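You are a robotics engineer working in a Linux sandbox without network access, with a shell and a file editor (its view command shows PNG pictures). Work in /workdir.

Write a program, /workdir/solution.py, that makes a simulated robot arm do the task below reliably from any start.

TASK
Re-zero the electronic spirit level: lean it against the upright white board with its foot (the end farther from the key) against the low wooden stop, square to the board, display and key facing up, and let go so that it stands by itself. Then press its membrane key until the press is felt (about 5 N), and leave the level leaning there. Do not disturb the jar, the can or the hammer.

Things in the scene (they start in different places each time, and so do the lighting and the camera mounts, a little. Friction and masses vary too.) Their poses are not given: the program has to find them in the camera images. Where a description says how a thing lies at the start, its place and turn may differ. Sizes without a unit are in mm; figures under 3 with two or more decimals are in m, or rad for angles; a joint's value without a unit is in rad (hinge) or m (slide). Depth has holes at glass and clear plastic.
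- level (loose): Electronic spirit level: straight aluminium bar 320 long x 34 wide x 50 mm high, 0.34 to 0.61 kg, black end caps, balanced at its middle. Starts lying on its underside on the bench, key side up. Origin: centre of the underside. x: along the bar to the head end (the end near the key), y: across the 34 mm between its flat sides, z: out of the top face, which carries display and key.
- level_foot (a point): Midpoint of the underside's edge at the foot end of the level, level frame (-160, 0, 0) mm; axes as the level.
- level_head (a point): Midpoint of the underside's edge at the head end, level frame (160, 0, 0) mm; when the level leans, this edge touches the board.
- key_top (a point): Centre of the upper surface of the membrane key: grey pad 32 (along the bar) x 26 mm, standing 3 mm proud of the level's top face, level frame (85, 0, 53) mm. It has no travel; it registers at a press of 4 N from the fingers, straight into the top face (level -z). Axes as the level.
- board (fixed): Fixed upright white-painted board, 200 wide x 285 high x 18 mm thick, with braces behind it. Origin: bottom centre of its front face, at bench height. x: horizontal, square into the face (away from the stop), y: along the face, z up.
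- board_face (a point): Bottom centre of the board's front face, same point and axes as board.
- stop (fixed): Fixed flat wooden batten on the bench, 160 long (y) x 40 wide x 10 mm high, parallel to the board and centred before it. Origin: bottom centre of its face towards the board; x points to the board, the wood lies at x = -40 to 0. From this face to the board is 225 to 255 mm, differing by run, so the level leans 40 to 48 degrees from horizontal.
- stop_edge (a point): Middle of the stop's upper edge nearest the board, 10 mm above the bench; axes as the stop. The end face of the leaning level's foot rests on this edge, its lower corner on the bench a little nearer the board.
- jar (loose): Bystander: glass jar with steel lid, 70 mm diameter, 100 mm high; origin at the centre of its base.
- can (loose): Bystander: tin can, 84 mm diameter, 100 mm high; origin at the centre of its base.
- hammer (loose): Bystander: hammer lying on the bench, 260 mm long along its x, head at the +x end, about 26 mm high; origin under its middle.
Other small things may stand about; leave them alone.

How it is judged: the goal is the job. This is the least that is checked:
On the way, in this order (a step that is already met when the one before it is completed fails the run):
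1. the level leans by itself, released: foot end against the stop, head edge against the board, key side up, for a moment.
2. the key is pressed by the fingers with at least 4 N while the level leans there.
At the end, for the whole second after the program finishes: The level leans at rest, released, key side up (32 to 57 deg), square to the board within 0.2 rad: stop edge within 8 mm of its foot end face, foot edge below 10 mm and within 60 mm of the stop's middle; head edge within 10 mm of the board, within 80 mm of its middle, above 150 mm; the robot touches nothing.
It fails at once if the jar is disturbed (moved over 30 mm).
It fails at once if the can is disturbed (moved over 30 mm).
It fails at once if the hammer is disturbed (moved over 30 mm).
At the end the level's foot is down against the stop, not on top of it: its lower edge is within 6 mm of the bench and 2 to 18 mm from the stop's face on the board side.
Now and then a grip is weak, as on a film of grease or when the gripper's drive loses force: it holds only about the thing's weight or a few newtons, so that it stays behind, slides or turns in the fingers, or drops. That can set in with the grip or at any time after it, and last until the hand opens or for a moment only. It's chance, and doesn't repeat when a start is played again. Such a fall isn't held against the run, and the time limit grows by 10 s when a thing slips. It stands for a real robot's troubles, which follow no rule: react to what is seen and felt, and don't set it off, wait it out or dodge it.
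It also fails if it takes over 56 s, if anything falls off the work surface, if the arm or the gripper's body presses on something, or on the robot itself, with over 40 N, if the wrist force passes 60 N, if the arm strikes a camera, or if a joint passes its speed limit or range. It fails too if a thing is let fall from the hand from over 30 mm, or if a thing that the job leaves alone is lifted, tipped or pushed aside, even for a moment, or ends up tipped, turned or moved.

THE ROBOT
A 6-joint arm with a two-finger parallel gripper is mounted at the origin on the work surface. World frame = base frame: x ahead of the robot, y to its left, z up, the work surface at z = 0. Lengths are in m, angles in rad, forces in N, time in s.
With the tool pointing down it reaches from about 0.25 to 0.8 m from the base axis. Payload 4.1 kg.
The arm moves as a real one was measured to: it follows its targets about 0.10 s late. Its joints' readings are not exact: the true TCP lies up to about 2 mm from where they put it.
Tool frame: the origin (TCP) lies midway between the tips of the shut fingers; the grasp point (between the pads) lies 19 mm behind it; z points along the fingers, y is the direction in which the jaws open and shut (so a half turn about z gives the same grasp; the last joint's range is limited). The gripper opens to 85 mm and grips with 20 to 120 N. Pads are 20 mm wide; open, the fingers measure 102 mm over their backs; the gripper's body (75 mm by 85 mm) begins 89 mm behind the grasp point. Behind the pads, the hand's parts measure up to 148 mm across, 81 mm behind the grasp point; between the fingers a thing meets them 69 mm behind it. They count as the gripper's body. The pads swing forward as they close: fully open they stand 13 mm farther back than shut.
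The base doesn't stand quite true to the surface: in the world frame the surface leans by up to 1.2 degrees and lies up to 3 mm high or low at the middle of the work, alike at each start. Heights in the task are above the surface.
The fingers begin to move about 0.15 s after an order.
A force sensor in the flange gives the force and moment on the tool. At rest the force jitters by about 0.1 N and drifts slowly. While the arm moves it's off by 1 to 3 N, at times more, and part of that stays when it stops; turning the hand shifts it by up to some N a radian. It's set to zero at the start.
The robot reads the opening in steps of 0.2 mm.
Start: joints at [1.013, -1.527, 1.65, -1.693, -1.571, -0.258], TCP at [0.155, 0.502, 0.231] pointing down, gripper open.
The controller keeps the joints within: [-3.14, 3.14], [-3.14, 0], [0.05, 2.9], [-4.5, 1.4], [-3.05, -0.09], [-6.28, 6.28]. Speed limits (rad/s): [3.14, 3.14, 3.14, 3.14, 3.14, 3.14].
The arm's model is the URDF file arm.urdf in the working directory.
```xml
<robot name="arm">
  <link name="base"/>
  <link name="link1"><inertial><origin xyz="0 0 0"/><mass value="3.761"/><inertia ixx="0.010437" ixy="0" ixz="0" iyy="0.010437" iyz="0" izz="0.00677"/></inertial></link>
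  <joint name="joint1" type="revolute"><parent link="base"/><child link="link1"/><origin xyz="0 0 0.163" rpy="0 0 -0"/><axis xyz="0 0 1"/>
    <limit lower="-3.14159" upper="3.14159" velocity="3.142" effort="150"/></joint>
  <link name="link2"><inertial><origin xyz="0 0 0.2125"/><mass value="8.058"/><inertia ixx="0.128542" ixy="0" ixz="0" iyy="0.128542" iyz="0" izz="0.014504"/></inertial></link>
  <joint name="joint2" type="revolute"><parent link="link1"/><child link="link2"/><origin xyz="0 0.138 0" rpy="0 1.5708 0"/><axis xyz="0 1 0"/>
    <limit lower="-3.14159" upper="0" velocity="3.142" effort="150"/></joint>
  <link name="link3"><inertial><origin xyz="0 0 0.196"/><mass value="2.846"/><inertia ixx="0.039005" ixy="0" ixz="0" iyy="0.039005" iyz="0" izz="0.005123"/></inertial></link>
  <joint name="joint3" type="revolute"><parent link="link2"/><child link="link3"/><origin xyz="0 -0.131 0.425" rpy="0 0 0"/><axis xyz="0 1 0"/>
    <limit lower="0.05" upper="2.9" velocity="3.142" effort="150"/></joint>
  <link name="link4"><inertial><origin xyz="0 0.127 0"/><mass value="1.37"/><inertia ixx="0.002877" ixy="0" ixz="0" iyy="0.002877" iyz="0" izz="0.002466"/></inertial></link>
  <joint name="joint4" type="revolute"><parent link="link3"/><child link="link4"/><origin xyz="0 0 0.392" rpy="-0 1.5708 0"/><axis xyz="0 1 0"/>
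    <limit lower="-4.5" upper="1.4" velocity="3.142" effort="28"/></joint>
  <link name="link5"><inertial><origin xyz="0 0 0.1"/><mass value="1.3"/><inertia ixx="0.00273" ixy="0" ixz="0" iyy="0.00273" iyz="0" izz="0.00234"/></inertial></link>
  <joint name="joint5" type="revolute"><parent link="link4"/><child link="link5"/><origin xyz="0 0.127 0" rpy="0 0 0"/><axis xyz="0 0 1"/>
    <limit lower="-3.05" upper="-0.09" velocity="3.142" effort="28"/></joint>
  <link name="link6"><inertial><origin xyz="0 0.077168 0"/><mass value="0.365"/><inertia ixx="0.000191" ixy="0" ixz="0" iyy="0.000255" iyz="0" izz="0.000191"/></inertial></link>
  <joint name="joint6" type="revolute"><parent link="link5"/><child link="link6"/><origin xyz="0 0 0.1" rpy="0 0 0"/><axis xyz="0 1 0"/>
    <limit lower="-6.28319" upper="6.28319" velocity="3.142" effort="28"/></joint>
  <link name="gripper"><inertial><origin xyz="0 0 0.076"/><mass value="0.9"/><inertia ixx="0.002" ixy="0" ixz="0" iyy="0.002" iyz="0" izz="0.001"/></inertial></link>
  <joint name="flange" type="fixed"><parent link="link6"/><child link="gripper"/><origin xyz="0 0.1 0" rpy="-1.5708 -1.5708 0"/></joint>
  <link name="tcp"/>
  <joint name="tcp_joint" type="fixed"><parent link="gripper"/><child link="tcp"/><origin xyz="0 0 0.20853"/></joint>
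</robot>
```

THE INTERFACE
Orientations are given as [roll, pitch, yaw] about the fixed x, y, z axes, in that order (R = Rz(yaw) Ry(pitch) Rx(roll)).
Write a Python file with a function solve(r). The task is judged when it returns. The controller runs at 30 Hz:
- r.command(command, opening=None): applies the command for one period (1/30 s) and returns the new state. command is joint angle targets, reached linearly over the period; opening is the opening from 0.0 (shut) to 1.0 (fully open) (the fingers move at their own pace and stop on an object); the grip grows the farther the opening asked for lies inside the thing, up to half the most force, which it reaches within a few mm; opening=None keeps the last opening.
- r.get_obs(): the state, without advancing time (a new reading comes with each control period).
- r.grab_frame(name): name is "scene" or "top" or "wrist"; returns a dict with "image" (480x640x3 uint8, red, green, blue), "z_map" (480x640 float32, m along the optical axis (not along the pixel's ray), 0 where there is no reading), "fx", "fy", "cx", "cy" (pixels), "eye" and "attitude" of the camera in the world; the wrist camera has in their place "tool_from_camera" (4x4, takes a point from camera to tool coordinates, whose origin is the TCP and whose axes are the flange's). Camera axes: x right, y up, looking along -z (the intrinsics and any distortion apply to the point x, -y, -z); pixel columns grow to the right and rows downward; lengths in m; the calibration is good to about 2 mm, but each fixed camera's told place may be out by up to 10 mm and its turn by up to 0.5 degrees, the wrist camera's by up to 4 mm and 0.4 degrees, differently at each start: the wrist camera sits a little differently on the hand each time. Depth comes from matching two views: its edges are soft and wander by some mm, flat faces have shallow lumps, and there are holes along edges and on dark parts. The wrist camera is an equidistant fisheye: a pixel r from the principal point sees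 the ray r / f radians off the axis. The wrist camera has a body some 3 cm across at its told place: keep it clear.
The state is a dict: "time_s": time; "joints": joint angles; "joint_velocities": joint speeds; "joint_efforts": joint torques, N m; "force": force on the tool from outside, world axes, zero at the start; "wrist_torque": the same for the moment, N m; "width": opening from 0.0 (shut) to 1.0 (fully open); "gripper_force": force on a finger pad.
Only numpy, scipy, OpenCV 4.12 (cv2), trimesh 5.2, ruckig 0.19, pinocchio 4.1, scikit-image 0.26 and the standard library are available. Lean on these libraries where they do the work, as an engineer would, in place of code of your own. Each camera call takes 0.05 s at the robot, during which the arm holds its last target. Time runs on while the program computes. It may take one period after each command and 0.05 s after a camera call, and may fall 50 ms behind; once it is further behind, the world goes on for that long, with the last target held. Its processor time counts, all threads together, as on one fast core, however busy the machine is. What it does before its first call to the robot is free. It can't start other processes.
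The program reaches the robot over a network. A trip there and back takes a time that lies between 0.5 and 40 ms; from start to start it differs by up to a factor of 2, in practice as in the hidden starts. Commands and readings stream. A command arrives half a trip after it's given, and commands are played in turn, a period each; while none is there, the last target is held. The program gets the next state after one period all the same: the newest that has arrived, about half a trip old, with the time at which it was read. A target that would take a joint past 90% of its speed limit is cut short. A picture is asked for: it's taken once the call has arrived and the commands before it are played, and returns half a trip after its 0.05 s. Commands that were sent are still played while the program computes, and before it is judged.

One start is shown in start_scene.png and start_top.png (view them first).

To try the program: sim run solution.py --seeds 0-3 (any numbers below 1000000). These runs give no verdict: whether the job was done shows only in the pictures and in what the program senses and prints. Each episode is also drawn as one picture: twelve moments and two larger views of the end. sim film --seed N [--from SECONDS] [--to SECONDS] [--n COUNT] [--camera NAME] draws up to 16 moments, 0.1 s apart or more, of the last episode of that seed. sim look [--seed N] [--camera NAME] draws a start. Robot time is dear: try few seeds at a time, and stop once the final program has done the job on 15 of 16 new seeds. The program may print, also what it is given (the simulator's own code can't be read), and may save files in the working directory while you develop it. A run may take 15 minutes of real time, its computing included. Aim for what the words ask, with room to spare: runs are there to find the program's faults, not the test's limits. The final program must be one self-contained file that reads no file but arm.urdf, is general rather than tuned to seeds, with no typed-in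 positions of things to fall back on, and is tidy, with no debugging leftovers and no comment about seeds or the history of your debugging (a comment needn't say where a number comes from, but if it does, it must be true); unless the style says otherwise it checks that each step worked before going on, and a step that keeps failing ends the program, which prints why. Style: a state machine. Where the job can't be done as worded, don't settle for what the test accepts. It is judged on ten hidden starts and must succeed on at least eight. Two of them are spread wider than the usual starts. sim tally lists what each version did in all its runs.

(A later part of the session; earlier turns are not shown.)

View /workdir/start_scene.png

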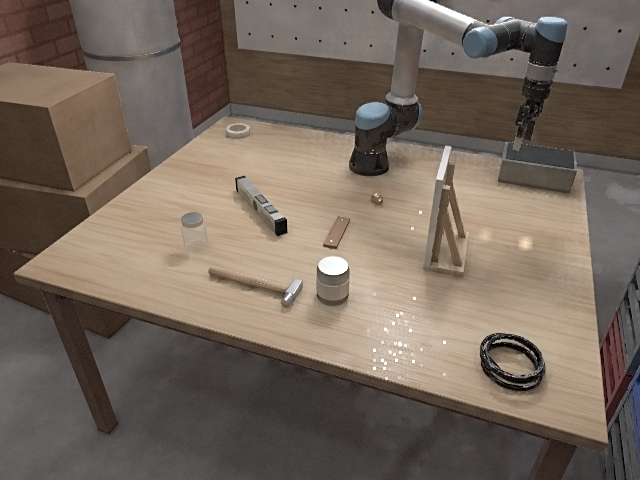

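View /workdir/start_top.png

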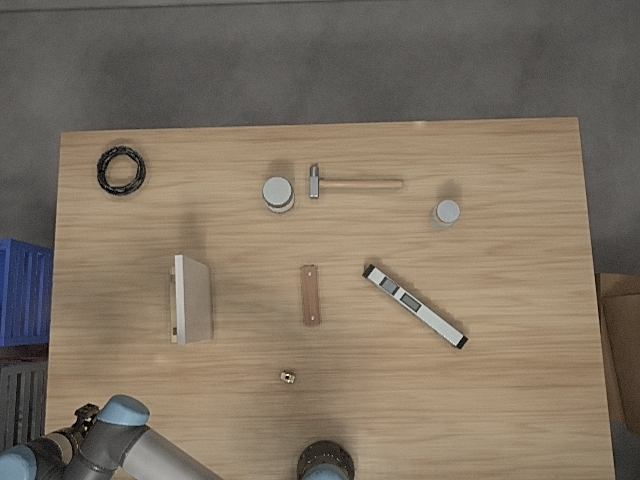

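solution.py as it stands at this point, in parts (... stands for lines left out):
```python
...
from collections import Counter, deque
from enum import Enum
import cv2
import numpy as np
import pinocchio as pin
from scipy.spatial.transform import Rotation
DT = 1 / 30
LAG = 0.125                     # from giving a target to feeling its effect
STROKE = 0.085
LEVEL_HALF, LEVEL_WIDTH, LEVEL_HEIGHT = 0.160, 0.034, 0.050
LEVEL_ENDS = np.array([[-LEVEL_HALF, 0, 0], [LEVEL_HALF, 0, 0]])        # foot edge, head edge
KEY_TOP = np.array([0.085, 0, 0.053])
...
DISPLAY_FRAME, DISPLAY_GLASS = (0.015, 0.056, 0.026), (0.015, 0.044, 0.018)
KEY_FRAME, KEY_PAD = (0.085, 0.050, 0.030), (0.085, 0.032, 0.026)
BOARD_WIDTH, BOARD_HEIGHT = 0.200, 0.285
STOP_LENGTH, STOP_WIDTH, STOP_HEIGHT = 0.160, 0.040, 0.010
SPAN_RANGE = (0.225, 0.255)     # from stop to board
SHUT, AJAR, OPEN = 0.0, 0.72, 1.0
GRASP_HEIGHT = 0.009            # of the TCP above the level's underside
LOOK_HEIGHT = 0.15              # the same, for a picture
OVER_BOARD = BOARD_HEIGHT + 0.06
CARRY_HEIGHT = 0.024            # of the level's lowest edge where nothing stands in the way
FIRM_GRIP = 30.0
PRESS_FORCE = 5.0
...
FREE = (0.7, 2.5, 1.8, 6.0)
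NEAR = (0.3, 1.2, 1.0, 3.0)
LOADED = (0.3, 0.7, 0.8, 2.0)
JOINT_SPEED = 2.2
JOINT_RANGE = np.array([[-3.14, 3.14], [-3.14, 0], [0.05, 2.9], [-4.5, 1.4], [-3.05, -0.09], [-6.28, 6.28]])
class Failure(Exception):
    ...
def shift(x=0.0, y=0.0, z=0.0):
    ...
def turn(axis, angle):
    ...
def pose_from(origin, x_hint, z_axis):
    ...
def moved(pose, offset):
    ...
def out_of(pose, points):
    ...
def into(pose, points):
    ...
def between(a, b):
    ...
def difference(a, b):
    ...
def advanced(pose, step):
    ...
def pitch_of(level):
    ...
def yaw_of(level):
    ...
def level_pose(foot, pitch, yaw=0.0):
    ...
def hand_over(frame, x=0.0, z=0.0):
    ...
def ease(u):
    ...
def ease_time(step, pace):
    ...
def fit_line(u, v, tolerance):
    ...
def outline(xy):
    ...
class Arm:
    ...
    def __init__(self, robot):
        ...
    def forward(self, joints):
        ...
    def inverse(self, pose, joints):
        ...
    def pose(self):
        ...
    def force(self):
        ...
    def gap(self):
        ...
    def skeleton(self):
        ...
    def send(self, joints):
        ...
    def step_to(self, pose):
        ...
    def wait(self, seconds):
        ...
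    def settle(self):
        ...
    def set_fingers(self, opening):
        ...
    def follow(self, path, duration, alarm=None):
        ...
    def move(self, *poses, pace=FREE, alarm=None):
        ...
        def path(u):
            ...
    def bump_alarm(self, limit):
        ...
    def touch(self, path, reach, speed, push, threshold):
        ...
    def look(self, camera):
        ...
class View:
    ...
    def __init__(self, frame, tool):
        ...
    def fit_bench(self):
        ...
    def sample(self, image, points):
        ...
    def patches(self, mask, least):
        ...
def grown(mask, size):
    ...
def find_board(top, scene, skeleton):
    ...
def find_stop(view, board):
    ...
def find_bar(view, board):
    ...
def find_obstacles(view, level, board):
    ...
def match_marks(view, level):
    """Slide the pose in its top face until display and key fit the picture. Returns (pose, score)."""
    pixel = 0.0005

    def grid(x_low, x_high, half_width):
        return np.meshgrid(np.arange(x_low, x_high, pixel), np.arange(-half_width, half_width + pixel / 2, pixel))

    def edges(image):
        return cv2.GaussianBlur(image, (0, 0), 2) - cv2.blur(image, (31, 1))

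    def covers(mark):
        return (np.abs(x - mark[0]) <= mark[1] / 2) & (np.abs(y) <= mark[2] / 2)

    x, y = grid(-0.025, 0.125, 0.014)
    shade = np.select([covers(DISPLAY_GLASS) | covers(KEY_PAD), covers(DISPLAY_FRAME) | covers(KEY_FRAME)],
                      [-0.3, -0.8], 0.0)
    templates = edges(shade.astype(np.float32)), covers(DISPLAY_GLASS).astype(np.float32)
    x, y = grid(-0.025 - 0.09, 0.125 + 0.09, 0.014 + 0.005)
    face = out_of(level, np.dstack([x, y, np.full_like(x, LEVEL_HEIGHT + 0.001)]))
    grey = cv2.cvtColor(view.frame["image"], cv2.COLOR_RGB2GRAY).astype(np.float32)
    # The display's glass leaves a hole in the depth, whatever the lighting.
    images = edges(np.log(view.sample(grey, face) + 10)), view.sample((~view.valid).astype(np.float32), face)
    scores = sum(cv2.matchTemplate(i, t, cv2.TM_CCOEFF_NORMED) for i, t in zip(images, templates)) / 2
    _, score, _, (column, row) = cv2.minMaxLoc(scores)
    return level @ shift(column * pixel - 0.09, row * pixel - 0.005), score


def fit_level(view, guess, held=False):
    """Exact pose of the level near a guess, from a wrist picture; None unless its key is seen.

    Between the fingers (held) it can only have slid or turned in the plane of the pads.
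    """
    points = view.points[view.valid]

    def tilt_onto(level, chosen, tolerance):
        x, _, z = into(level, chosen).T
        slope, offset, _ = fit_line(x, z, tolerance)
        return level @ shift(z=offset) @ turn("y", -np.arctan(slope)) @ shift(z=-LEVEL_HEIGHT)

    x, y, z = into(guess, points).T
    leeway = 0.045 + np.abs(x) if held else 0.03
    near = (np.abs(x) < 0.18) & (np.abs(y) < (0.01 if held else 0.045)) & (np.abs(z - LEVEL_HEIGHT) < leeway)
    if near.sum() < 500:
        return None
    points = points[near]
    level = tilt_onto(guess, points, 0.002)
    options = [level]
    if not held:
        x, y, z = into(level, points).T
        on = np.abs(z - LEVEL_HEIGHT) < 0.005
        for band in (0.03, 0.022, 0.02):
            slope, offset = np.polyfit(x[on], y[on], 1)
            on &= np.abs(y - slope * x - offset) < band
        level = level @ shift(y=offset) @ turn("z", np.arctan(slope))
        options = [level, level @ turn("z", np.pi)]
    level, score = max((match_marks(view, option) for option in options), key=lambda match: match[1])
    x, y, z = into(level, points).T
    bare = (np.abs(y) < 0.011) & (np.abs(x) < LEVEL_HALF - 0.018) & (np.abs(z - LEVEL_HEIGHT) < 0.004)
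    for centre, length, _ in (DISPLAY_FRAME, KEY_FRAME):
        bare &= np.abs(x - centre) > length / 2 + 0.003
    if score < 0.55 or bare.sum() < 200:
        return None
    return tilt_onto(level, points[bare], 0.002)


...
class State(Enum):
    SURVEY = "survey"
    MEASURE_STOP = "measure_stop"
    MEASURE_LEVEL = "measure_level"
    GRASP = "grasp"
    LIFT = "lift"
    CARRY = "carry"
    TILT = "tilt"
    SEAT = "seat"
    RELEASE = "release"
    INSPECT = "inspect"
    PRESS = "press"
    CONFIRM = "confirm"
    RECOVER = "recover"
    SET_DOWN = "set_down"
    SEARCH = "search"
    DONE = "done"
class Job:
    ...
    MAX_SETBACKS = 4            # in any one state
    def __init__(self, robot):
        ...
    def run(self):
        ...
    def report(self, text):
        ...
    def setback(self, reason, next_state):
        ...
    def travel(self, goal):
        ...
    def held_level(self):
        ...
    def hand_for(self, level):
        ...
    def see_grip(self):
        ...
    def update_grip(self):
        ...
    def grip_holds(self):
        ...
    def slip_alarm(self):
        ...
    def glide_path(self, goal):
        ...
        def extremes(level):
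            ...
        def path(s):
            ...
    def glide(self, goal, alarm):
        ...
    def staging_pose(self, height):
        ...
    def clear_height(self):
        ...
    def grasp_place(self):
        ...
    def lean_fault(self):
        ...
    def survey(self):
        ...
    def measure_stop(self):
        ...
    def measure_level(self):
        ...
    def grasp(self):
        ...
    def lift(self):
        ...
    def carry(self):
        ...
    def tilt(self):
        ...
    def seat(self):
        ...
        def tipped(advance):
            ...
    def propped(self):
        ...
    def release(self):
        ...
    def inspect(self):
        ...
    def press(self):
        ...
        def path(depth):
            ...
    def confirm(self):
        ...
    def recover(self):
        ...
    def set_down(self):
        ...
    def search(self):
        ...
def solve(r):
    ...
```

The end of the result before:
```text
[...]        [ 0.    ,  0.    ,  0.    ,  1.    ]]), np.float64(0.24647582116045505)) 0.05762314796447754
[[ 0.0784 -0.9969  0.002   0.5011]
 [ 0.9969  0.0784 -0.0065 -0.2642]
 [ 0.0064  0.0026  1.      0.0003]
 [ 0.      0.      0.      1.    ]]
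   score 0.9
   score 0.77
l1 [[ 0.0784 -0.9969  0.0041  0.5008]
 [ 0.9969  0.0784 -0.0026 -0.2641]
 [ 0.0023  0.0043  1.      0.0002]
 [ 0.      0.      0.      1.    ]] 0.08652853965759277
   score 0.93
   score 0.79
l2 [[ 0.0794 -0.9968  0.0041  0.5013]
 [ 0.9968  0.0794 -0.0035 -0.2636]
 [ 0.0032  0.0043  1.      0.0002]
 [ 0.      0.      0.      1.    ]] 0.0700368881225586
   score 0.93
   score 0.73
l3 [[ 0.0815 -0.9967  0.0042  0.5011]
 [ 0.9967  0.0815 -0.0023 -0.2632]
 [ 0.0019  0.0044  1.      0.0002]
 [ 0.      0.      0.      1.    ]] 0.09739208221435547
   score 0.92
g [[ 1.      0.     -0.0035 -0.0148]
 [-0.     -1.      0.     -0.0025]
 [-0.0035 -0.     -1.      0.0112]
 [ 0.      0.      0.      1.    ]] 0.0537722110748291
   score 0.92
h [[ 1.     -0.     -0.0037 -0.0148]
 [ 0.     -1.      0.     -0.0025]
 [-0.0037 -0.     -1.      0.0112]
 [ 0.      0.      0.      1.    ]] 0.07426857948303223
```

```bash
cd /workdir && python - <<'E'
s=open('solution.py').read()
s=s.replace('''    return level @ shift(column * pixel - 0.09, row * pixel - 0.005), score
''','''    return level @ shift(column * pixel - 0.09, row * pixel - 0.005), score


def key_relief(level, points):
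    """How far the surface stands proud where this pose has its key, from 0 (flat) to 1 (as the key does)."""
    local = into(level, points)
    on_key = (np.abs(local - KEY_TOP) < (0.012, 0.009, 0.006)).all(1)
    return np.clip((local[on_key, 2].mean() - LEVEL_HEIGHT) / 0.003, 0, 1) if on_key.any() else 0.0
''')
s=s.replace('''    level, score = max((match_marks(view, option) for option in options), key=lambda match: match[1])
''','''    level, score = max((match_marks(view, option) for option in options),
                       key=lambda match: match[1] + 0.2 * key_relief(match[0], points))
''')
open('solution.py','w').write(s)
E
cat > dev/mk.py <<'E'
# builds dev/run.py = solution + recorder (+ optional fault injection)
import sys
s=open('/workdir/solution.py').read()
s+='''

import pickle as _p, time as _t
class _Rec:
    def __init__(s,r): s.r=r;s.log=[];s.fr=[];s.job=None;s.t0={};s.done=False
    def get_obs(s): return s.r.get_obs()
    def command(s,q,op=None):
        op=_inject(s,op)
        o=s.r.command(q,op);s.log.append((s.job.state.value,q,o));return o
    def grab_frame(s,n):
        f=s.r.grab_frame(n);s.fr.append((s.job.state.value,n,f,s.r.get_obs()));return f
def _inject(s,op):
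    F=%s
    if not F: return op
    st,delay,opn,dur=F;t=s.job.arm.obs['time_s']
    if s.job.state.value==st: s.t0.setdefault(st,t)
    if st in s.t0 and not s.done and t>s.t0[st]+delay:
        if op>0.5 or t>s.t0[st]+delay+dur: s.done=True;return op
        return opn
    return op
_mm=match_marks
_sc=[]
def match_marks(v,l):
    o=_mm(v,l);_sc.append(round(o[1],2));return o
def solve(r):
    rec=_Rec(r);j=Job(rec);rec.job=j
    try: j.run()
    finally:
        print('scores',_sc,'aside',round(j.camera_aside,4),'carry',round(j.carry_height,3))
        n='/workdir/dev/log_%%d.pkl'%%(rec.fr[0][2]['eye'][0]*1e5);print(n)
        _p.dump((rec.log,rec.fr,j.stop,j.span),open(n,'wb'))
'''%(sys.argv[1] if len(sys.argv)>1 else 'None')
open('/workdir/dev/run.py','w').write(s)
E
python dev/mk.py; sim run dev/run.py --seeds 1-2
```

```text
seed 1: ran (33.22 s, 0.36 s of it while the program computed)
  peaks (forces smoothed over 0.04 s; joint_speed as a share of its limit): {'wrist_N': 8.88, 'joint_speed': 0.65}
  printed:
      0.0 s  survey
      0.1 s  measure_stop
      2.9 s    the stop is 245 mm from the board
      2.9 s  measure_level
      4.0 s  grasp
      5.8 s  lift
      6.5 s  carry
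     10.0 s    the level slipped or met something while it was carried
     10.0 s  recover
     10.3 s  set_down
     12.1 s  measure_level
     12.8 s  grasp
     14.6 s  lift
     15.4 s  carry
     16.0 s  tilt
     18.3 s  seat
     23.6 s  release
     25.0 s  inspect
     25.2 s    lean 42.3 deg, skew -0.0 deg, foot 0.4 mm from the stop and 0.5 mm up, head -1.3 mm from the board
     25.2 s  press
     30.7 s    pressed with 5.3 N
     30.7 s  confirm
     31.8 s    lean 42.3 deg, skew 0.0 deg, foot 0.4 mm from the stop and 0.6 mm up, head -1.2 mm from the board
     31.8 s  done: the key was pressed and the level leans in place
    scores [0.92, 0.79, 0.93, 0.93, 0.92, 0.92, 0.92, 0.93, 0.79, 0.92, 0.92, 0.92, 0.91, 0.91, 0.92, 0.79, 0.91, 0.79] aside -0.0025 carry 0.024
    /workdir/dev/log_39142.pkl
seed 2: ran (24.56 s, 0.33 s of it while the program computed)
  peaks (forces smoothed over 0.04 s; joint_speed as a share of its limit): {'wrist_N': 9.45, 'joint_speed': 0.65}
  printed:
      0.0 s  survey
      0.1 s  measure_stop
      2.7 s    the stop is 237 mm from the board
      2.7 s  measure_level
      3.7 s  grasp
      5.5 s  lift
      6.2 s  carry
      9.0 s  tilt
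     11.5 s  seat
     16.2 s  release
     17.5 s  inspect
     17.8 s    lean 44.8 deg, skew -0.2 deg, foot 0.9 mm from the stop and 1.6 mm up, head -1.0 mm from the board
     17.8 s  press
     22.0 s    pressed with 5.6 N
     22.0 s  confirm
     23.2 s    lean 44.8 deg, skew -0.2 deg, foot 0.5 mm from the stop and 1.3 mm up, head -0.6 mm from the board
     23.2 s  done: the key was pressed and the level leans in place
    scores [0.92, 0.79, 0.94, 0.94, 0.93, 0.91, 0.92, 0.93, 0.8, 0.92, 0.8] aside 0.001 carry 0.024
    /workdir/dev/log_39276.pkl
seed 1 drawn, picture: /workdir/pics/film_4_1.png
seed 2 drawn, picture: /workdir/pics/film_4_2.png
2 run
```

View /workdir/pics/film_4_1.png

```bash
cd /workdir && cat > dev/plot.py <<'E'
import sys,pickle,numpy as np,cv2
sys.path.insert(0,'/workdir');import solution as S
log,fr,stop,span=pickle.load(open(f'dev/log_{sys.argv[1]}.pkl','rb'))
a,b=map(float,sys.argv[2:4]);st=int(sys.argv[4]) if len(sys.argv)>4 else 2
class R:
    def get_obs(s):return log[0][2]
arm=S.Arm(R());np.set_printoptions(precision=1,suppress=True,linewidth=170,floatmode='fixed')
for s,q,o in log[::st]:
    if a<=o['time_s']<=b:
        T=S.between(stop,arm.forward(o['joints']))
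        print(f"{o['time_s']:.2f} {s:8s}",T[:3,3]*1e3,f"{np.degrees(S.pitch_of(T)):.1f}",'F',o['force']@stop[:3,:3],'M',(o['wrist_torque']@stop[:3,:3]*10),f"w{o['width']*85:.1f} g{o['gripper_force']:.0f}")
E
python dev/plot.py 39142 5.5 12 3; echo; python dev/plot.py 39276 11.4 22 2
```

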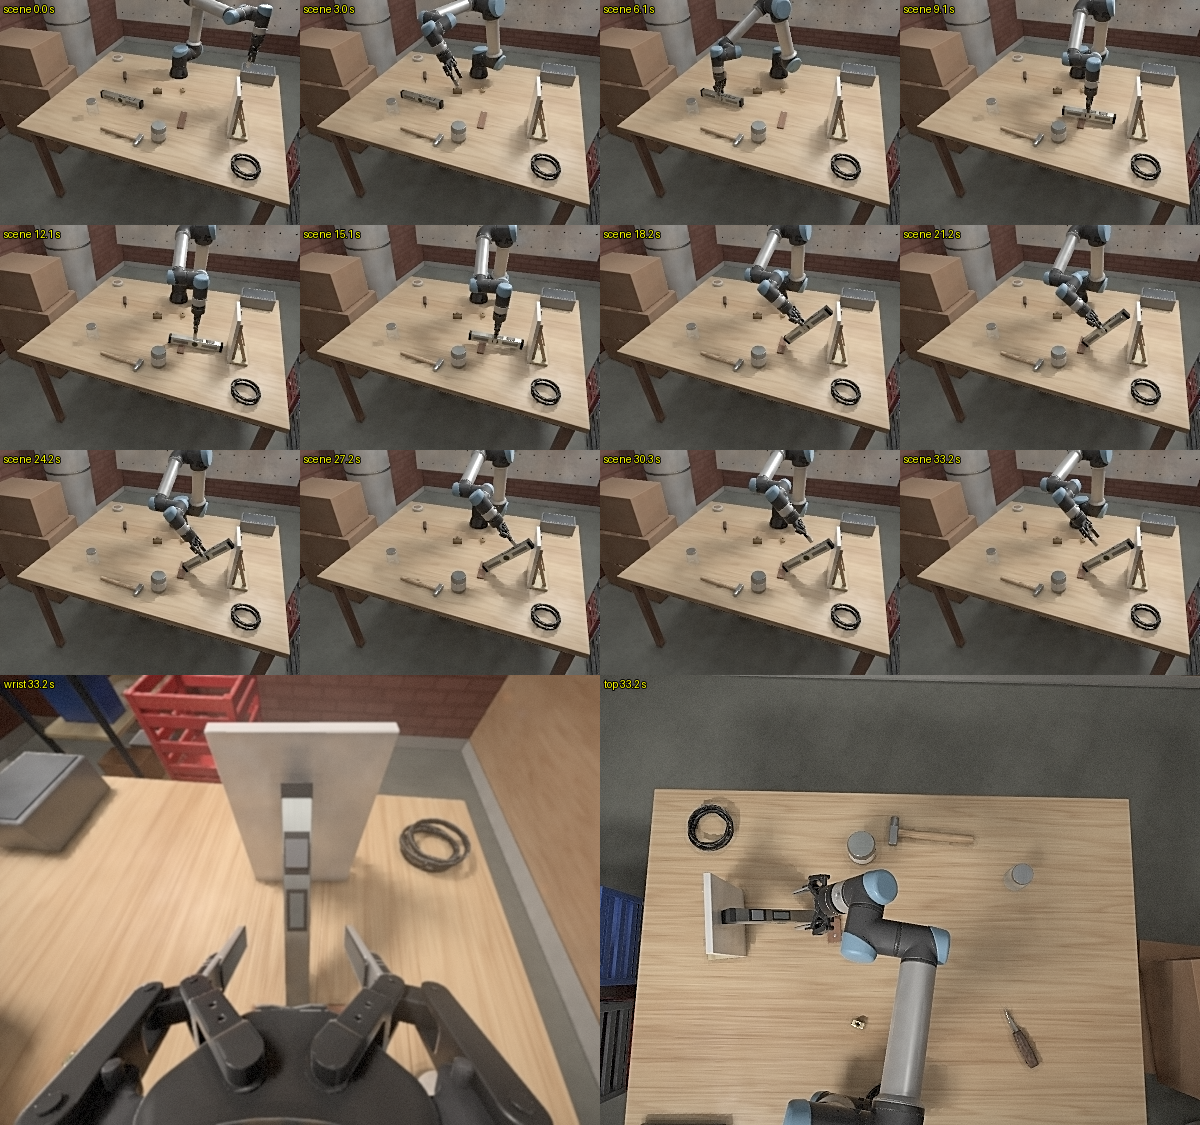

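```text
5.50 grasp    [-450.1  106.9    9.6] -0.1 F [ 0.7 -0.9  0.5] M [-0.2 -0.0 -0.0] w47.9 g0
5.60 grasp    [-450.2  106.7    9.8] -0.2 F [ 6.8  8.8 31.1] M [ 20.1 -15.7  -0.9] w33.2 g22
5.70 grasp    [-450.4  106.5   10.1] -0.2 F [ 1.1 -1.0  6.5] M [ 0.5 -1.7 -0.4] w31.7 g63
5.87 lift     [-450.3  106.6   10.2] -0.2 F [ 0.0 -2.0  3.1] M [-2.6  1.8 -0.3] w31.7 g62
5.97 lift     [-449.8  107.2   11.4] -0.1 F [ 0.9  0.2 -5.3] M [ 0.1 -0.1  0.1] w31.7 g62
6.07 lift     [-449.7  107.2   18.0] -0.1 F [ 0.3 -1.1 -4.4] M [-0.2  0.5 -0.0] w31.7 g62
6.17 lift     [-449.9  107.0   26.8] -0.1 F [ 0.1 -0.6 -3.9] M [-0.2  0.4  0.1] w31.7 g62
6.27 lift     [-450.0  106.9   32.3] -0.1 F [ 0.8 -0.4 -3.5] M [-0.1  0.4 -0.0] w31.7 g62
6.37 lift     [-450.0  107.0   33.6] -0.1 F [ 0.5 -0.2 -4.7] M [-0.2  0.3  0.0] w31.7 g62
6.53 carry    [-449.9  107.1   33.6] -0.1 F [ 0.6 -0.6 -4.4] M [-0.4  0.6 -0.0] w31.7 g61
6.63 carry    [-449.8  107.1   33.5] -0.1 F [ 0.6 -0.5 -4.5] M [ 0.2  0.7 -0.1] w31.5 g63
6.73 carry    [-449.5  107.0   33.6] -0.1 F [ 0.3 -0.3 -4.3] M [-0.2  0.5 -0.1] w31.5 g63
6.83 carry    [-448.1  106.7   33.6] -0.1 F [ 0.4 -0.5 -4.8] M [ 0.1  0.7 -0.1] w31.5 g63
6.93 carry    [-445.2  106.1   33.6] -0.1 F [ 0.2 -0.3 -4.3] M [ 0.0  0.9 -0.2] w31.5 g63
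7.03 carry    [-440.1  105.0   33.5] -0.1 F [-0.2 -0.7 -4.5] M [ 0.1  1.1 -0.1] w31.5 g63
7.13 carry    [-432.8  103.4   33.6] -0.1 F [ 0.4 -0.2 -3.4] M [ 0.0  1.0 -0.0] w31.5 g63
7.23 carry    [-422.7  101.3   33.5] -0.1 F [-0.7 -0.5 -4.6] M [ 0.0  1.0 -0.1] w31.5 g63
7.33 carry    [-410.0   98.6   33.5] -0.1 F [-0.3 -0.2 -3.8] M [ 0.1  1.1 -0.0] w31.5 g63
7.43 carry    [-394.4   95.2   33.6] -0.1 F [-0.0 -0.8 -3.9] M [ 0.0  1.2 -0.0] w31.5 g63
7.53 carry    [-376.3   91.3   33.5] -0.1 F [-0.3 -0.4 -4.7] M [ 0.2  1.1 -0.1] w31.5 g63
7.63 carry    [-355.6   86.9   33.5] -0.1 F [-0.2 -0.4 -4.0] M [ 0.1  0.9 -0.2] w31.5 g63
7.73 carry    [-332.6   82.0   33.5] -0.1 F [-0.4 -0.2 -3.1] M [ 0.1  0.8 -0.2] w31.5 g63
7.83 carry    [-307.6   76.7   33.5] -0.1 F [ 0.8  0.2 -3.3] M [ 0.0  0.7 -0.2] w31.5 g63
7.93 carry    [-281.1   71.0   33.5] -0.1 F [-0.5 -0.8 -3.3] M [-0.0  0.7 -0.1] w31.5 g63
8.03 carry    [-253.2   65.0   33.5] -0.1 F [ 1.3  0.0 -4.0] M [ 0.0  0.3 -0.0] w31.5 g63
8.13 carry    [-224.5   59.0   33.5] -0.1 F [ 0.6 -1.3 -4.0] M [-0.1  0.5 -0.2] w31.5 g63
8.23 carry    [-195.4   52.8   33.5] -0.0 F [ 1.2 -0.4 -4.8] M [-0.1  0.3 -0.1] w31.5 g63
8.33 carry    [-166.3   46.6   33.5] -0.0 F [ 0.3 -0.4 -4.0] M [-0.1  0.1 -0.1] w31.5 g63
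8.43 carry    [-137.7   40.6   33.4] -0.0 F [ 1.0 -1.4 -4.1] M [-0.2  0.0 -0.2] w31.5 g63
8.53 carry    [-110.0   34.8   33.4] -0.0 F [ 0.9 -0.2 -4.1] M [-0.1 -0.2 -0.0] w31.5 g63
8.63 carry    [-83.6  29.2  33.4] -0.0 F [ 1.2 -0.8 -4.0] M [-0.1 -0.3 -0.2] w31.5 g63
8.73 carry    [-58.9  24.0  33.4] -0.0 F [ 0.5 -1.7 -4.6] M [-0.2 -0.5 -0.1] w31.5 g63
8.83 carry    [-36.2  19.3  33.4] -0.0 F [ 0.5 -1.3 -3.9] M [ 0.0 -0.6 -0.1] w31.5 g63
8.93 carry    [-15.9  15.0  33.4] -0.0 F [ 1.3 -0.3 -5.2] M [-0.1 -0.5 -0.1] w31.5 g63
9.03 carry    [ 2.0 11.3 33.4] -0.0 F [ 0.8 -1.2 -4.5] M [-0.0 -0.8 -0.2] w31.5 g63
9.13 carry    [17.0  8.1 33.3] 0.0 F [ 1.3 -0.9 -3.7] M [-0.1 -0.7 -0.2] w31.5 g63
9.23 carry    [29.3  5.6 33.3] 0.0 F [ 1.3 -1.5 -3.8] M [-0.2 -0.6 -0.2] w31.5 g63
9.33 carry    [38.9  3.6 33.3] 0.0 F [ 1.0 -1.0 -3.9] M [-0.2 -0.7 -0.0] w31.5 g63
9.43 carry    [45.8  2.1 33.3] 0.0 F [ 1.1 -1.2 -3.9] M [-0.0 -0.6 -0.1] w31.5 g63
9.53 carry    [50.4  1.2 33.3] 0.0 F [ 1.3 -0.6 -4.1] M [ 0.0 -0.5 -0.2] w31.5 g63
9.63 carry    [53.0  0.6 33.3] 0.0 F [ 1.1 -1.1 -4.1] M [ 0.0 -0.2 -0.1] w31.5 g63
9.73 carry    [54.1  0.4 33.3] 0.0 F [ 1.0 -1.1 -3.7] M [ 0.1 -0.0 -0.0] w31.5 g63
9.83 carry    [54.3  0.3 33.3] -0.0 F [ 0.8 -1.0 -3.8] M [ 0.1  0.2 -0.0] w31.5 g63
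9.93 carry    [54.3  0.3 33.3] -0.0 F [ 1.1 -1.1 -3.8] M [ 0.1  0.2 -0.1] w31.5 g63
10.10 recover  [54.3  0.3 33.3] 0.0 F [ 0.9 -0.6 -4.1] M [ 0.1  0.1 -0.1] w31.5 g63
10.20 recover  [54.3  0.3 33.3] -0.0 F [ 0.6 -0.9 -3.8] M [ 0.2  0.2 -0.2] w31.5 g63
10.37 set_down [54.3  0.3 33.2] 0.0 F [ 0.8 -0.8 -3.7] M [-0.0  0.2 -0.1] w31.5 g63
10.47 set_down [54.3  0.2 31.3] 0.3 F [ 1.1 -1.3 -3.4] M [ 0.1  0.0 -0.2] w31.5 g63
10.57 set_down [54.1  0.3 27.7] 0.7 F [ 0.9 -1.0 -4.9] M [ 0.0  0.8 -0.2] w31.5 g63
10.67 set_down [54.1  0.4 26.5] 0.8 F [ 1.1 -1.1 -3.9] M [-0.0  0.6 -0.3] w31.5 g63
10.77 set_down [54.1  0.3 26.5] 0.8 F [ 0.7 -1.3 -4.0] M [ 0.0  0.6 -0.2] w31.5 g63
10.87 set_down [54.1  0.3 25.7] 0.8 F [ 1.2 -1.0 -3.7] M [-0.0  0.5 -0.2] w31.5 g63
10.97 set_down [54.2 -0.0 24.4] 0.9 F [3.1 0.6 8.2] M [ 6.8  0.2 -1.2] w31.5 g65
11.13 set_down [54.1  0.0 25.2] 0.8 F [ 1.0 -1.5 -1.9] M [-0.8  2.2  0.2] w31.5 g64
11.23 set_down [54.1  0.2 25.1] 0.8 F [ 0.8 -0.9 -0.6] M [ 0.2  0.4 -0.2] w34.9 g0
11.33 set_down [54.1  0.0 25.3] 0.9 F [ 0.9 -1.1  0.0] M [ 0.1  0.4 -0.2] w49.6 g0
11.43 set_down [54.2 -0.0 25.3] 0.9 F [ 1.0 -0.9 -0.1] M [-0.0  0.3 -0.1] w61.0 g0
11.53 set_down [54.1 -0.0 25.3] 0.9 F [ 0.7 -1.3 -0.1] M [ 0.0  0.5 -0.2] w61.2 g0
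11.63 set_down [54.1  0.1 25.8] 0.8 F [ 0.9 -0.9 -0.7] M [-0.0  0.2 -0.1] w61.2 g0
11.73 set_down [54.0  0.3 31.0] 0.8 F [ 0.7 -1.3 -1.9] M [ 0.1  0.5 -0.3] w61.2 g0
11.83 set_down [53.8  0.2 45.1] 0.8 F [ 0.7 -1.2 -0.0] M [ 0.0  0.5 -0.2] w61.2 g0
11.93 set_down [53.6 -0.1 63.6] 0.8 F [ 0.6 -1.5  0.9] M [-0.1  0.4 -0.1] w61.2 g0

11.41 tilt     [115.1   0.2 153.9] 51.5 F [-0.8  0.1 -4.8] M [-0.0 23.9  0.1] w31.9 g61
11.54 seat     [115.1   0.2 153.9] 51.5 F [-0.9  0.0 -4.8] M [ 0.1 23.9  0.2] w31.9 g61
11.61 seat     [115.1   0.2 153.6] 51.5 F [-0.5  0.4 -4.4] M [ 0.1 23.2  0.1] w31.9 g61
11.68 seat     [115.1   0.1 151.8] 51.5 F [-1.3  0.4 -4.2] M [ 0.1 22.8  0.0] w31.9 g61
11.74 seat     [115.2   0.1 148.1] 51.5 F [-0.0  0.0 -3.8] M [-0.1 23.5  0.2] w31.9 g61
11.81 seat     [115.1   0.2 143.3] 51.5 F [-0.7 -0.4 -4.5] M [-0.1 24.5  0.2] w31.9 g61
11.88 seat     [115.1   0.3 139.3] 51.5 F [-0.6 -0.3 -5.2] M [-0.0 25.4  0.2] w31.9 g61
11.94 seat     [115.1   0.3 137.4] 51.5 F [-0.7 -0.2 -5.0] M [ 0.1 25.0  0.3] w31.9 g61
12.01 seat     [115.1   0.3 136.9] 51.5 F [-0.6 -0.2 -4.5] M [-0.0 24.4  0.3] w31.9 g61
12.07 seat     [115.1   0.2 136.9] 51.5 F [-0.6 -0.2 -4.8] M [-0.1 24.1  0.1] w31.9 g61
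12.14 seat     [115.1   0.2 136.8] 51.5 F [-0.4 -0.2 -4.6] M [-0.0 24.0  0.2] w31.9 g61
12.21 seat     [115.1   0.2 136.5] 51.5 F [-0.6 -0.5 -4.7] M [-0.0 24.0  0.1] w31.9 g61
12.28 seat     [115.1   0.2 136.0] 51.5 F [-0.8 -0.3 -4.5] M [ 0.1 24.1  0.1] w31.9 g61
12.34 seat     [115.1   0.2 135.4] 51.5 F [-0.6 -0.4 -4.7] M [-0.0 24.0  0.3] w31.9 g61
12.41 seat     [115.1   0.2 134.8] 51.5 F [-0.4  0.1 -4.6] M [ 0.1 24.2  0.1] w31.9 g61
12.47 seat     [115.1   0.2 134.2] 51.5 F [-0.7 -0.0 -4.6] M [-0.1 24.1  0.2] w31.9 g61
12.54 seat     [115.1   0.2 133.6] 51.5 F [-0.6 -0.1 -4.7] M [-0.2 24.1  0.1] w31.9 g61
12.61 seat     [115.1   0.2 133.0] 51.5 F [-1.0 -0.1 -5.0] M [-0.0 24.0  0.2] w31.9 g61
12.68 seat     [115.1   0.2 132.4] 51.5 F [-0.6  0.1 -3.9] M [ 0.2 22.7  0.1] w31.9 g61
12.74 seat     [115.2   0.1 132.0] 51.6 F [ 0.5  0.4 -0.3] M [ 1.6 14.8  0.8] w31.9 g61
12.81 seat     [115.2   0.2 132.1] 51.6 F [-0.6  0.3 -2.4] M [ 0.5 20.9  0.4] w31.9 g61
12.88 seat     [115.1   0.2 132.6] 51.5 F [-0.6  0.2 -4.4] M [ 0.1 23.7  0.1] w31.9 g61
12.94 seat     [115.1   0.2 132.8] 51.5 F [-0.9  0.1 -4.4] M [ 0.1 23.8  0.2] w31.9 g61
13.01 seat     [115.1   0.2 132.9] 51.5 F [-0.5 -0.0 -4.9] M [ 0.1 24.0  0.2] w31.9 g61
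13.07 seat     [114.9   0.2 132.8] 51.5 F [-0.7 -0.3 -4.4] M [-0.1 23.9  0.1] w31.9 g61
13.14 seat     [114.5   0.2 132.8] 51.5 F [-0.6 -0.0 -4.7] M [ 0.0 24.0  0.1] w31.9 g61
13.21 seat     [113.9   0.2 132.9] 51.5 F [-0.6  0.1 -5.0] M [ 0.1 24.0  0.1] w31.9 g61
13.28 seat     [113.4   0.2 132.8] 51.5 F [-0.0  0.1 -4.5] M [ 0.0 24.0  0.2] w31.9 g61
13.34 seat     [112.7   0.2 132.9] 51.5 F [-0.5 -0.2 -4.9] M [ 0.0 24.1  0.2] w31.9 g61
13.41 seat     [112.1   0.2 132.9] 51.5 F [-0.5 -0.0 -5.1] M [ 0.2 24.0  0.2] w31.9 g61
13.47 seat     [111.5   0.2 132.9] 51.5 F [-0.3 -0.1 -5.1] M [ 0.0 24.1  0.1] w31.9 g61
13.54 seat     [110.9   0.2 132.9] 51.5 F [-0.3  0.5 -4.8] M [ 0.0 23.9  0.1] w31.9 g61
13.61 seat     [110.3   0.2 132.8] 51.5 F [-0.4  0.0 -5.2] M [ 0.1 24.0  0.2] w31.9 g61
13.68 seat     [109.8   0.2 132.9] 51.5 F [ 0.0 -0.4 -5.0] M [ 0.2 24.1  0.3] w31.9 g61
13.74 seat     [109.1   0.2 132.9] 51.5 F [-0.2 -0.1 -5.5] M [ 0.1 24.0  0.3] w31.9 g61
13.81 seat     [108.5   0.2 132.8] 51.5 F [-0.0 -0.1 -4.9] M [ 0.2 24.1  0.2] w31.9 g61
13.88 seat     [107.9   0.2 132.9] 51.5 F [-0.1 -0.1 -5.3] M [ 0.1 24.1  0.3] w31.9 g61
13.94 seat     [107.3   0.2 132.9] 51.5 F [ 0.0 -0.4 -5.3] M [-0.0 24.1  0.2] w31.9 g61
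14.01 seat     [106.7   0.2 132.9] 51.5 F [-0.4  0.1 -5.3] M [ 0.1 24.1  0.2] w31.9 g61
14.07 seat     [106.1   0.2 132.9] 51.5 F [-0.1 -0.2 -5.0] M [ 0.1 24.0  0.3] w31.9 g61
14.14 seat     [105.6   0.2 132.9] 51.5 F [ 0.7 -0.2 -4.2] M [ 0.1 21.9  0.3] w31.9 g61
14.21 seat     [105.1   0.2 133.0] 51.6 F [ 1.7  0.2 -3.5] M [ 0.7 16.4  0.5] w31.9 g61
14.28 seat     [104.7   0.2 133.2] 51.6 F [ 1.8  0.2 -3.1] M [ 1.4 13.6  0.6] w31.9 g61
14.34 seat     [105.2   0.2 133.1] 51.6 F [ 1.4 -0.1 -4.8] M [ 0.2 20.2  0.2] w31.9 g61
14.41 seat     [105.6   0.2 133.0] 51.5 F [ 0.1 -0.4 -4.4] M [-0.1 22.8  0.1] w31.9 g61
14.47 seat     [105.7   0.2 132.9] 51.5 F [-0.1 -0.3 -4.8] M [ 0.0 23.5  0.2] w31.9 g61
14.54 seat     [105.7   0.2 132.9] 51.5 F [-0.2  0.2 -4.8] M [ 0.1 23.3  0.2] w31.9 g61
14.61 seat     [105.8   0.2 132.8] 51.5 F [-0.2 -0.3 -4.6] M [ 0.0 23.6  0.1] w31.9 g61
14.68 seat     [106.3   0.2 132.2] 51.2 F [-0.3 -0.1 -4.8] M [ 0.2 22.6  0.1] w31.9 g61
14.74 seat     [107.5   0.1 131.1] 50.4 F [-0.2  0.1 -4.1] M [ 0.2 21.3  0.2] w31.9 g61
14.81 seat     [109.3   0.2 129.3] 49.4 F [-0.4  0.0 -4.6] M [ 0.1 21.3  0.0] w31.9 g61
14.88 seat     [111.4   0.2 127.4] 48.3 F [-0.4 -0.1 -4.8] M [ 0.0 22.2  0.1] w31.9 g61
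14.94 seat     [113.1   0.2 125.9] 47.4 F [-0.7 -0.1 -5.0] M [ 0.1 22.3  0.1] w31.9 g61
15.01 seat     [114.1   0.3 125.0] 46.9 F [-0.2  0.3 -4.5] M [-0.0 22.1  0.1] w31.9 g61
15.07 seat     [114.5   0.3 124.6] 46.7 F [-0.3  0.3 -4.7] M [-0.0 22.2  0.2] w31.9 g61
15.14 seat     [114.6   0.3 124.5] 46.6 F [-0.4  0.1 -4.6] M [ 0.0 22.4  0.1] w31.9 g61
15.21 seat     [114.5   0.2 124.5] 46.6 F [-0.5  0.2 -4.7] M [ 0.0 22.3  0.1] w31.9 g61
15.28 seat     [114.6   0.2 124.4] 46.6 F [-0.8  0.5 -4.9] M [ 0.0 22.4  0.1] w31.9 g61
15.34 seat     [114.8   0.2 124.2] 46.5 F [-0.5  0.1 -4.6] M [-0.0 22.4  0.1] w31.9 g61
15.41 seat     [115.0   0.2 123.9] 46.3 F [-0.6 -0.2 -4.3] M [-0.2 22.3  0.2] w31.9 g61
15.47 seat     [115.3   0.2 123.7] 46.2 F [-0.8  0.4 -4.0] M [-0.0 22.3  0.1] w31.9 g61
15.54 seat     [115.5   0.2 123.4] 46.0 F [-0.7  0.4 -4.6] M [ 0.0 22.3  0.1] w31.9 g61
15.61 seat     [115.8   0.2 123.1] 45.9 F [-0.6  0.3 -4.3] M [-0.0 22.3  0.1] w31.9 g61
15.68 seat     [116.1   0.2 122.8] 45.7 F [-0.3 -0.1 -4.6] M [-0.0 22.1  0.1] w31.9 g61
15.74 seat     [116.3   0.2 122.6] 45.6 F [-0.6  0.0 -4.6] M [-0.1 22.0  0.0] w31.9 g61
15.81 seat     [116.6   0.2 122.3] 45.4 F [-0.5  0.0 -5.0] M [ 0.0 22.0  0.1] w31.9 g61
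15.88 seat     [116.9   0.2 122.0] 45.3 F [-0.5  0.5 -4.6] M [-0.1 22.0  0.2] w31.9 g61
15.94 seat     [117.1   0.2 121.7] 45.1 F [-0.3  0.1 -4.4] M [ 0.1 21.9  0.3] w31.9 g61
16.01 seat     [117.4   0.2 121.5] 45.0 F [-0.9  0.0 -4.3] M [ 0.0 21.7  0.0] w31.9 g61
16.07 seat     [117.6   0.2 121.1] 44.8 F [-1.5  0.4 -4.4] M [-0.0 22.9  0.3] w31.9 g61
16.14 seat     [117.8   0.2 120.9] 44.7 F [-5.7  1.1 -2.3] M [ 1.6 24.9  2.5] w31.9 g61
16.27 release  [117.7   0.2 121.0] 44.8 F [-2.9 -0.1 -4.6] M [ 0.0 22.8  0.5] w31.9 g61
16.34 release  [117.6   0.2 121.1] 44.8 F [-2.4 -0.1 -4.6] M [ 0.0 22.6  0.2] w31.9 g61
16.41 release  [117.7   0.2 121.2] 44.8 F [-1.0 -0.8 -0.5] M [-0.4 12.8 -0.2] w35.5 g0
16.48 release  [117.9   0.0 121.6] 44.9 F [-0.5 -0.5 -0.3] M [ 0.1 12.1  0.1] w45.4 g0
16.54 release  [117.9   0.0 121.6] 44.9 F [-0.8 -0.2 -0.1] M [ 0.1 12.0  0.2] w55.2 g0
16.61 release  [117.9   0.0 121.6] 44.9 F [-0.3 -0.2 -0.3] M [-0.1 12.0  0.1] w61.0 g0
16.68 release  [117.9  -0.0 121.6] 44.9 F [-0.7 -0.1 -0.0] M [-0.0 12.1  0.0] w61.2 g0
16.74 release  [117.9  -0.0 121.6] 44.9 F [-0.5 -0.5 -0.0] M [-0.1 12.0  0.1] w61.2 g0
16.81 release  [117.5   0.0 122.0] 44.9 F [-0.2 -0.5 -0.8] M [ 0.1 12.0  0.0] w61.2 g0
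16.88 release  [115.2   0.2 124.1] 44.9 F [-0.0  0.1 -0.9] M [ 0.1 12.1  0.1] w61.2 g0
16.94 release  [110.0   0.2 129.2] 44.8 F [ 0.5 -0.1 -1.0] M [ 0.1 12.1  0.3] w61.2 g0
17.01 release  [102.1   0.1 137.1] 44.8 F [ 0.5 -1.0 -1.1] M [ 0.1 12.1  0.1] w61.2 g0
17.07 release  [ 93.1  -0.1 146.3] 44.8 F [ 0.4 -0.6  0.0] M [ 0.0 12.0  0.1] w61.2 g0
17.14 release  [ 84.8  -0.2 155.0] 44.8 F [-0.3  0.4 -0.5] M [-0.1 12.1 -0.0] w61.2 g0
17.21 release  [ 78.2  -0.3 162.9] 44.9 F [-0.3  0.7 -1.1] M [ 0.1 12.6  0.1] w61.2 g0
17.27 release  [ 72.9  -0.2 171.2] 44.9 F [ 0.1 -0.3 -0.8] M [ 0.1 12.5  0.2] w61.2 g0
17.34 release  [ 68.0  -0.1 181.3] 45.0 F [ 0.8  0.2 -1.0] M [ 0.0 12.4  0.1] w61.2 g0
17.41 release  [ 62.9  -0.2 192.7] 45.0 F [ 0.4  0.3 -0.5] M [ 0.1 11.9  0.0] w61.2 g0
17.48 release  [ 58.3  -0.3 203.1] 45.1 F [-1.7 -0.3 -0.6] M [-0.0 11.5  0.1] w61.2 g0
17.54 release  [ 55.2  -0.4 210.3] 45.1 F [-0.4 -0.1  0.7] M [ 0.1 11.5  0.1] w61.2 g0
17.61 inspect  [ 53.8  -0.3 213.5] 45.2 F [-0.7 -0.3  0.5] M [ 0.2 11.6  0.2] w61.2 g0
17.68 inspect  [ 53.3  -0.2 214.3] 45.2 F [-0.4 -0.1 -0.5] M [ 0.2 12.0  0.1] w61.2 g0
17.74 inspect  [ 53.3  -0.1 214.4] 45.2 F [-0.6 -0.3 -0.4] M [-0.0 12.0  0.1] w64.8 g0
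17.88 press    [ 53.3  -0.0 214.4] 45.2 F [-0.6 -0.2 -0.5] M [-0.0 12.1  0.1] w84.1 g0
17.94 press    [ 53.7  -0.0 214.6] 45.2 F [-1.1 -0.1 -0.8] M [ 0.1 12.8  0.1] w85.0 g0
18.01 press    [ 56.3  -0.1 215.2] 45.1 F [-1.9 -0.1 -0.7] M [-0.1 13.2 -0.1] w81.5 g0
18.07 press    [ 62.5  -0.2 217.0] 45.1 F [-1.5  0.1 -0.4] M [-0.1 13.5  0.0] w71.7 g0
18.14 press    [ 72.7  -0.4 219.9] 45.0 F [-1.1 -0.4 -0.9] M [-0.0 13.0 -0.1] w61.6 g0
18.21 press    [ 85.5  -0.4 223.5] 45.0 F [-1.3 -0.9 -0.8] M [-0.0 12.4 -0.2] w51.8 g0
18.27 press    [ 99.0  -0.4 227.3] 44.9 F [ 0.2 -0.6 -0.0] M [-0.1 11.4  0.0] w41.7 g0
18.34 press    [111.1  -0.3 230.3] 44.8 F [-0.4 -1.3  0.1] M [ 0.1 10.9 -0.0] w31.9 g0
18.41 press    [121.5  -0.4 230.4] 44.8 F [-0.0 -0.1  0.8] M [ 0.0 10.5 -0.0] w21.8 g0
18.48 press    [130.2  -0.3 227.1] 44.8 F [ 0.4 -0.4  0.1] M [ 0.1 11.0 -0.1] w12.0 g0
18.54 press    [136.6  -0.2 222.1] 44.8 F [ 0.3  0.1 -1.0] M [ 0.1 11.8 -0.1] w1.9 g0
18.61 press    [140.5   0.0 218.4] 44.8 F [-0.2  0.1 -1.0] M [ 0.1 12.0 -0.0] w0.0 g0
18.68 press    [142.0   0.0 217.0] 44.8 F [-0.9 -0.5 -0.2] M [-0.0 12.0  0.0] w0.0 g0
18.74 press    [142.4  -0.1 216.7] 44.8 F [-0.4 -0.2  0.0] M [ 0.1 11.9 -0.0] w0.0 g0
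18.81 press    [142.5  -0.1 216.8] 44.8 F [-0.8 -0.2  0.1] M [-0.1 12.0  0.0] w0.0 g0
18.88 press    [142.4  -0.2 216.7] 44.8 F [-0.7  0.0 -0.1] M [-0.1 12.1 -0.1] w0.0 g0
18.94 press    [142.5  -0.2 216.8] 44.8 F [-0.5 -0.1 -0.0] M [ 0.1 12.1  0.0] w0.0 g0
19.01 press    [142.5  -0.2 216.8] 44.8 F [-0.7  0.0 -0.1] M [ 0.0 12.1 -0.0] w0.0 g0
19.07 press    [142.6  -0.2 216.7] 44.8 F [-0.8  0.1 -0.3] M [ 0.0 12.1  0.0] w0.0 g0
19.14 press    [142.7  -0.2 216.5] 44.8 F [-0.8  0.0 -0.1] M [-0.0 12.0 -0.1] w0.0 g0
19.21 press    [142.9  -0.2 216.4] 44.8 F [-0.4  0.2  0.0] M [ 0.1 12.1  0.1] w0.0 g0
19.27 press    [143.0  -0.2 216.2] 44.8 F [-0.9 -0.0 -0.2] M [ 0.0 12.0 -0.1] w0.0 g0
19.34 press    [143.2  -0.2 216.1] 44.8 F [-0.7 -0.3 -0.0] M [ 0.0 12.1  0.0] w0.0 g0
19.41 press    [143.3  -0.2 215.9] 44.8 F [-0.7 -0.0 -0.3] M [-0.0 12.0 -0.1] w0.0 g0
19.48 press    [143.4  -0.2 215.8] 44.8 F [-0.5 -0.2 -0.1] M [-0.0 12.1  0.0] w0.0 g0
19.54 press    [143.6  -0.2 215.6] 44.8 F [-0.2 -0.0 -0.2] M [ 0.0 12.1 -0.0] w0.0 g0
19.61 press    [143.7  -0.2 215.5] 44.8 F [-0.7  0.1 -0.1] M [-0.0 12.1 -0.1] w0.0 g0
19.68 press    [143.9  -0.2 215.4] 44.8 F [-0.8  0.1 -0.2] M [ 0.0 12.1  0.1] w0.0 g0
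19.74 press    [144.0  -0.2 215.2] 44.8 F [-0.8  0.2 -0.1] M [ 0.0 12.0  0.0] w0.0 g0
19.81 press    [144.1  -0.2 215.1] 44.8 F [-0.5  0.1 -0.3] M [-0.1 12.0 -0.0] w0.0 g0
19.88 press    [144.3  -0.2 214.9] 44.8 F [-0.5  0.1 -0.1] M [ 0.0 12.0  0.0] w0.0 g0
19.94 press    [144.4  -0.2 214.8] 44.8 F [-0.3  0.0 -0.3] M [ 0.1 12.0  0.0] w0.0 g0
20.01 press    [144.6  -0.2 214.6] 44.8 F [-0.7  0.0 -0.4] M [ 0.0 12.1 -0.2] w0.0 g0
20.07 press    [144.7  -0.2 214.5] 44.8 F [-0.7 -0.2 -0.4] M [ 0.1 12.0 -0.0] w0.0 g0
20.14 press    [144.8  -0.2 214.4] 44.8 F [-0.5 -0.2 -0.3] M [ 0.0 12.2 -0.1] w0.0 g0
20.21 press    [145.0  -0.2 214.2] 44.8 F [-0.7  0.2 -0.4] M [ 0.1 12.0 -0.0] w0.0 g0
20.27 press    [145.1  -0.2 214.1] 44.8 F [-0.7  0.0 -0.4] M [ 0.0 12.2  0.1] w0.0 g0
20.34 press    [145.3  -0.2 214.0] 44.8 F [-1.1 -0.1 -0.4] M [-0.1 12.0 -0.0] w0.0 g0
20.41 press    [145.4  -0.2 213.9] 44.8 F [-4.1  0.3  1.9] M [ 1.0 13.9  1.1] w0.0 g2
20.48 press    [145.3  -0.3 213.9] 44.8 F [-2.7  0.2  0.9] M [ 0.8 13.7  0.8] w0.0 g1
20.54 press    [145.3  -0.2 213.9] 44.8 F [-1.8 -0.3 -0.0] M [ 0.1 13.3  0.1] w0.0 g1
20.61 press    [145.3  -0.3 213.9] 44.8 F [-2.3 -0.1  0.7] M [ 0.1 13.8  0.1] w0.0 g1
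20.68 press    [145.4  -0.2 213.9] 44.8 F [-3.1  0.3  1.1] M [ 0.6 13.9  0.6] w0.0 g1
20.74 press    [145.4  -0.3 213.8] 44.8 F [-4.1  0.6  2.0] M [ 1.3 14.3  1.2] w0.0 g2
20.81 press    [145.4  -0.3 213.8] 44.8 F [-4.9  0.8  2.4] M [ 1.7 14.7  1.5] w0.0 g2
20.88 press    [145.4  -0.3 213.8] 44.8 F [-5.1  0.7  2.7] M [ 2.1 15.2  2.0] w0.0 g3
20.94 press    [145.4  -0.3 213.8] 44.8 F [-5.5  1.0  2.6] M [ 2.1 15.3  1.9] w0.0 g3
21.01 press    [145.4  -0.3 213.9] 44.8 F [-5.6  0.8  3.0] M [ 2.2 15.6  2.1] w0.0 g3
21.07 press    [145.4  -0.4 213.8] 44.8 F [-5.6  0.7  3.0] M [ 2.2 15.6  2.2] w0.0 g3
21.14 press    [145.4  -0.4 213.8] 44.8 F [-5.5  0.9  2.7] M [ 2.2 15.6  2.1] w0.0 g3
21.21 press    [145.4  -0.4 213.8] 44.8 F [-5.9  1.0  3.2] M [ 2.3 15.7  2.1] w0.0 g3
21.27 press    [145.3  -0.3 213.9] 44.8 F [-1.5  0.4  0.0] M [ 0.7 13.5  0.7] w0.0 g1
21.34 press    [144.1  -0.1 214.9] 44.8 F [ 0.2  0.0 -1.0] M [ 0.1 12.2  0.1] w0.0 g0
21.41 press    [140.4  -0.0 218.5] 44.8 F [ 0.1 -0.2 -1.6] M [ 0.1 12.0  0.2] w0.0 g0
21.48 press    [134.9  -0.1 224.2] 44.8 F [-0.3 -0.2 -0.4] M [-0.0 12.1  0.1] w0.0 g0
21.54 press    [129.4  -0.3 229.8] 44.8 F [-0.4  0.0 -0.2] M [ 0.1 11.4 -0.0] w0.0 g0
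21.61 press    [124.3  -0.4 232.7] 44.8 F [-0.2  0.3  0.3] M [ 0.1 10.8  0.1] w0.0 g0
21.68 press    [117.9  -0.3 232.2] 44.8 F [0.4 0.2 0.7] M [-0.0 10.5  0.1] w0.0 g0
21.74 press    [108.1  -0.2 229.6] 44.8 F [0.9 0.0 0.4] M [ 0.1 10.8  0.2] w0.0 g0
21.81 press    [ 95.6  -0.2 225.8] 44.8 F [-0.6 -0.3 -0.7] M [ 0.0 11.7  0.2] w0.0 g0
21.88 press    [ 82.0  -0.2 221.8] 44.7 F [-1.5 -1.3  0.7] M [-0.0 12.4  0.0] w0.0 g0
21.94 press    [ 69.8  -0.2 218.2] 44.7 F [-1.9 -0.5 -0.1] M [-0.1 13.3 -0.0] w0.0 g0
```

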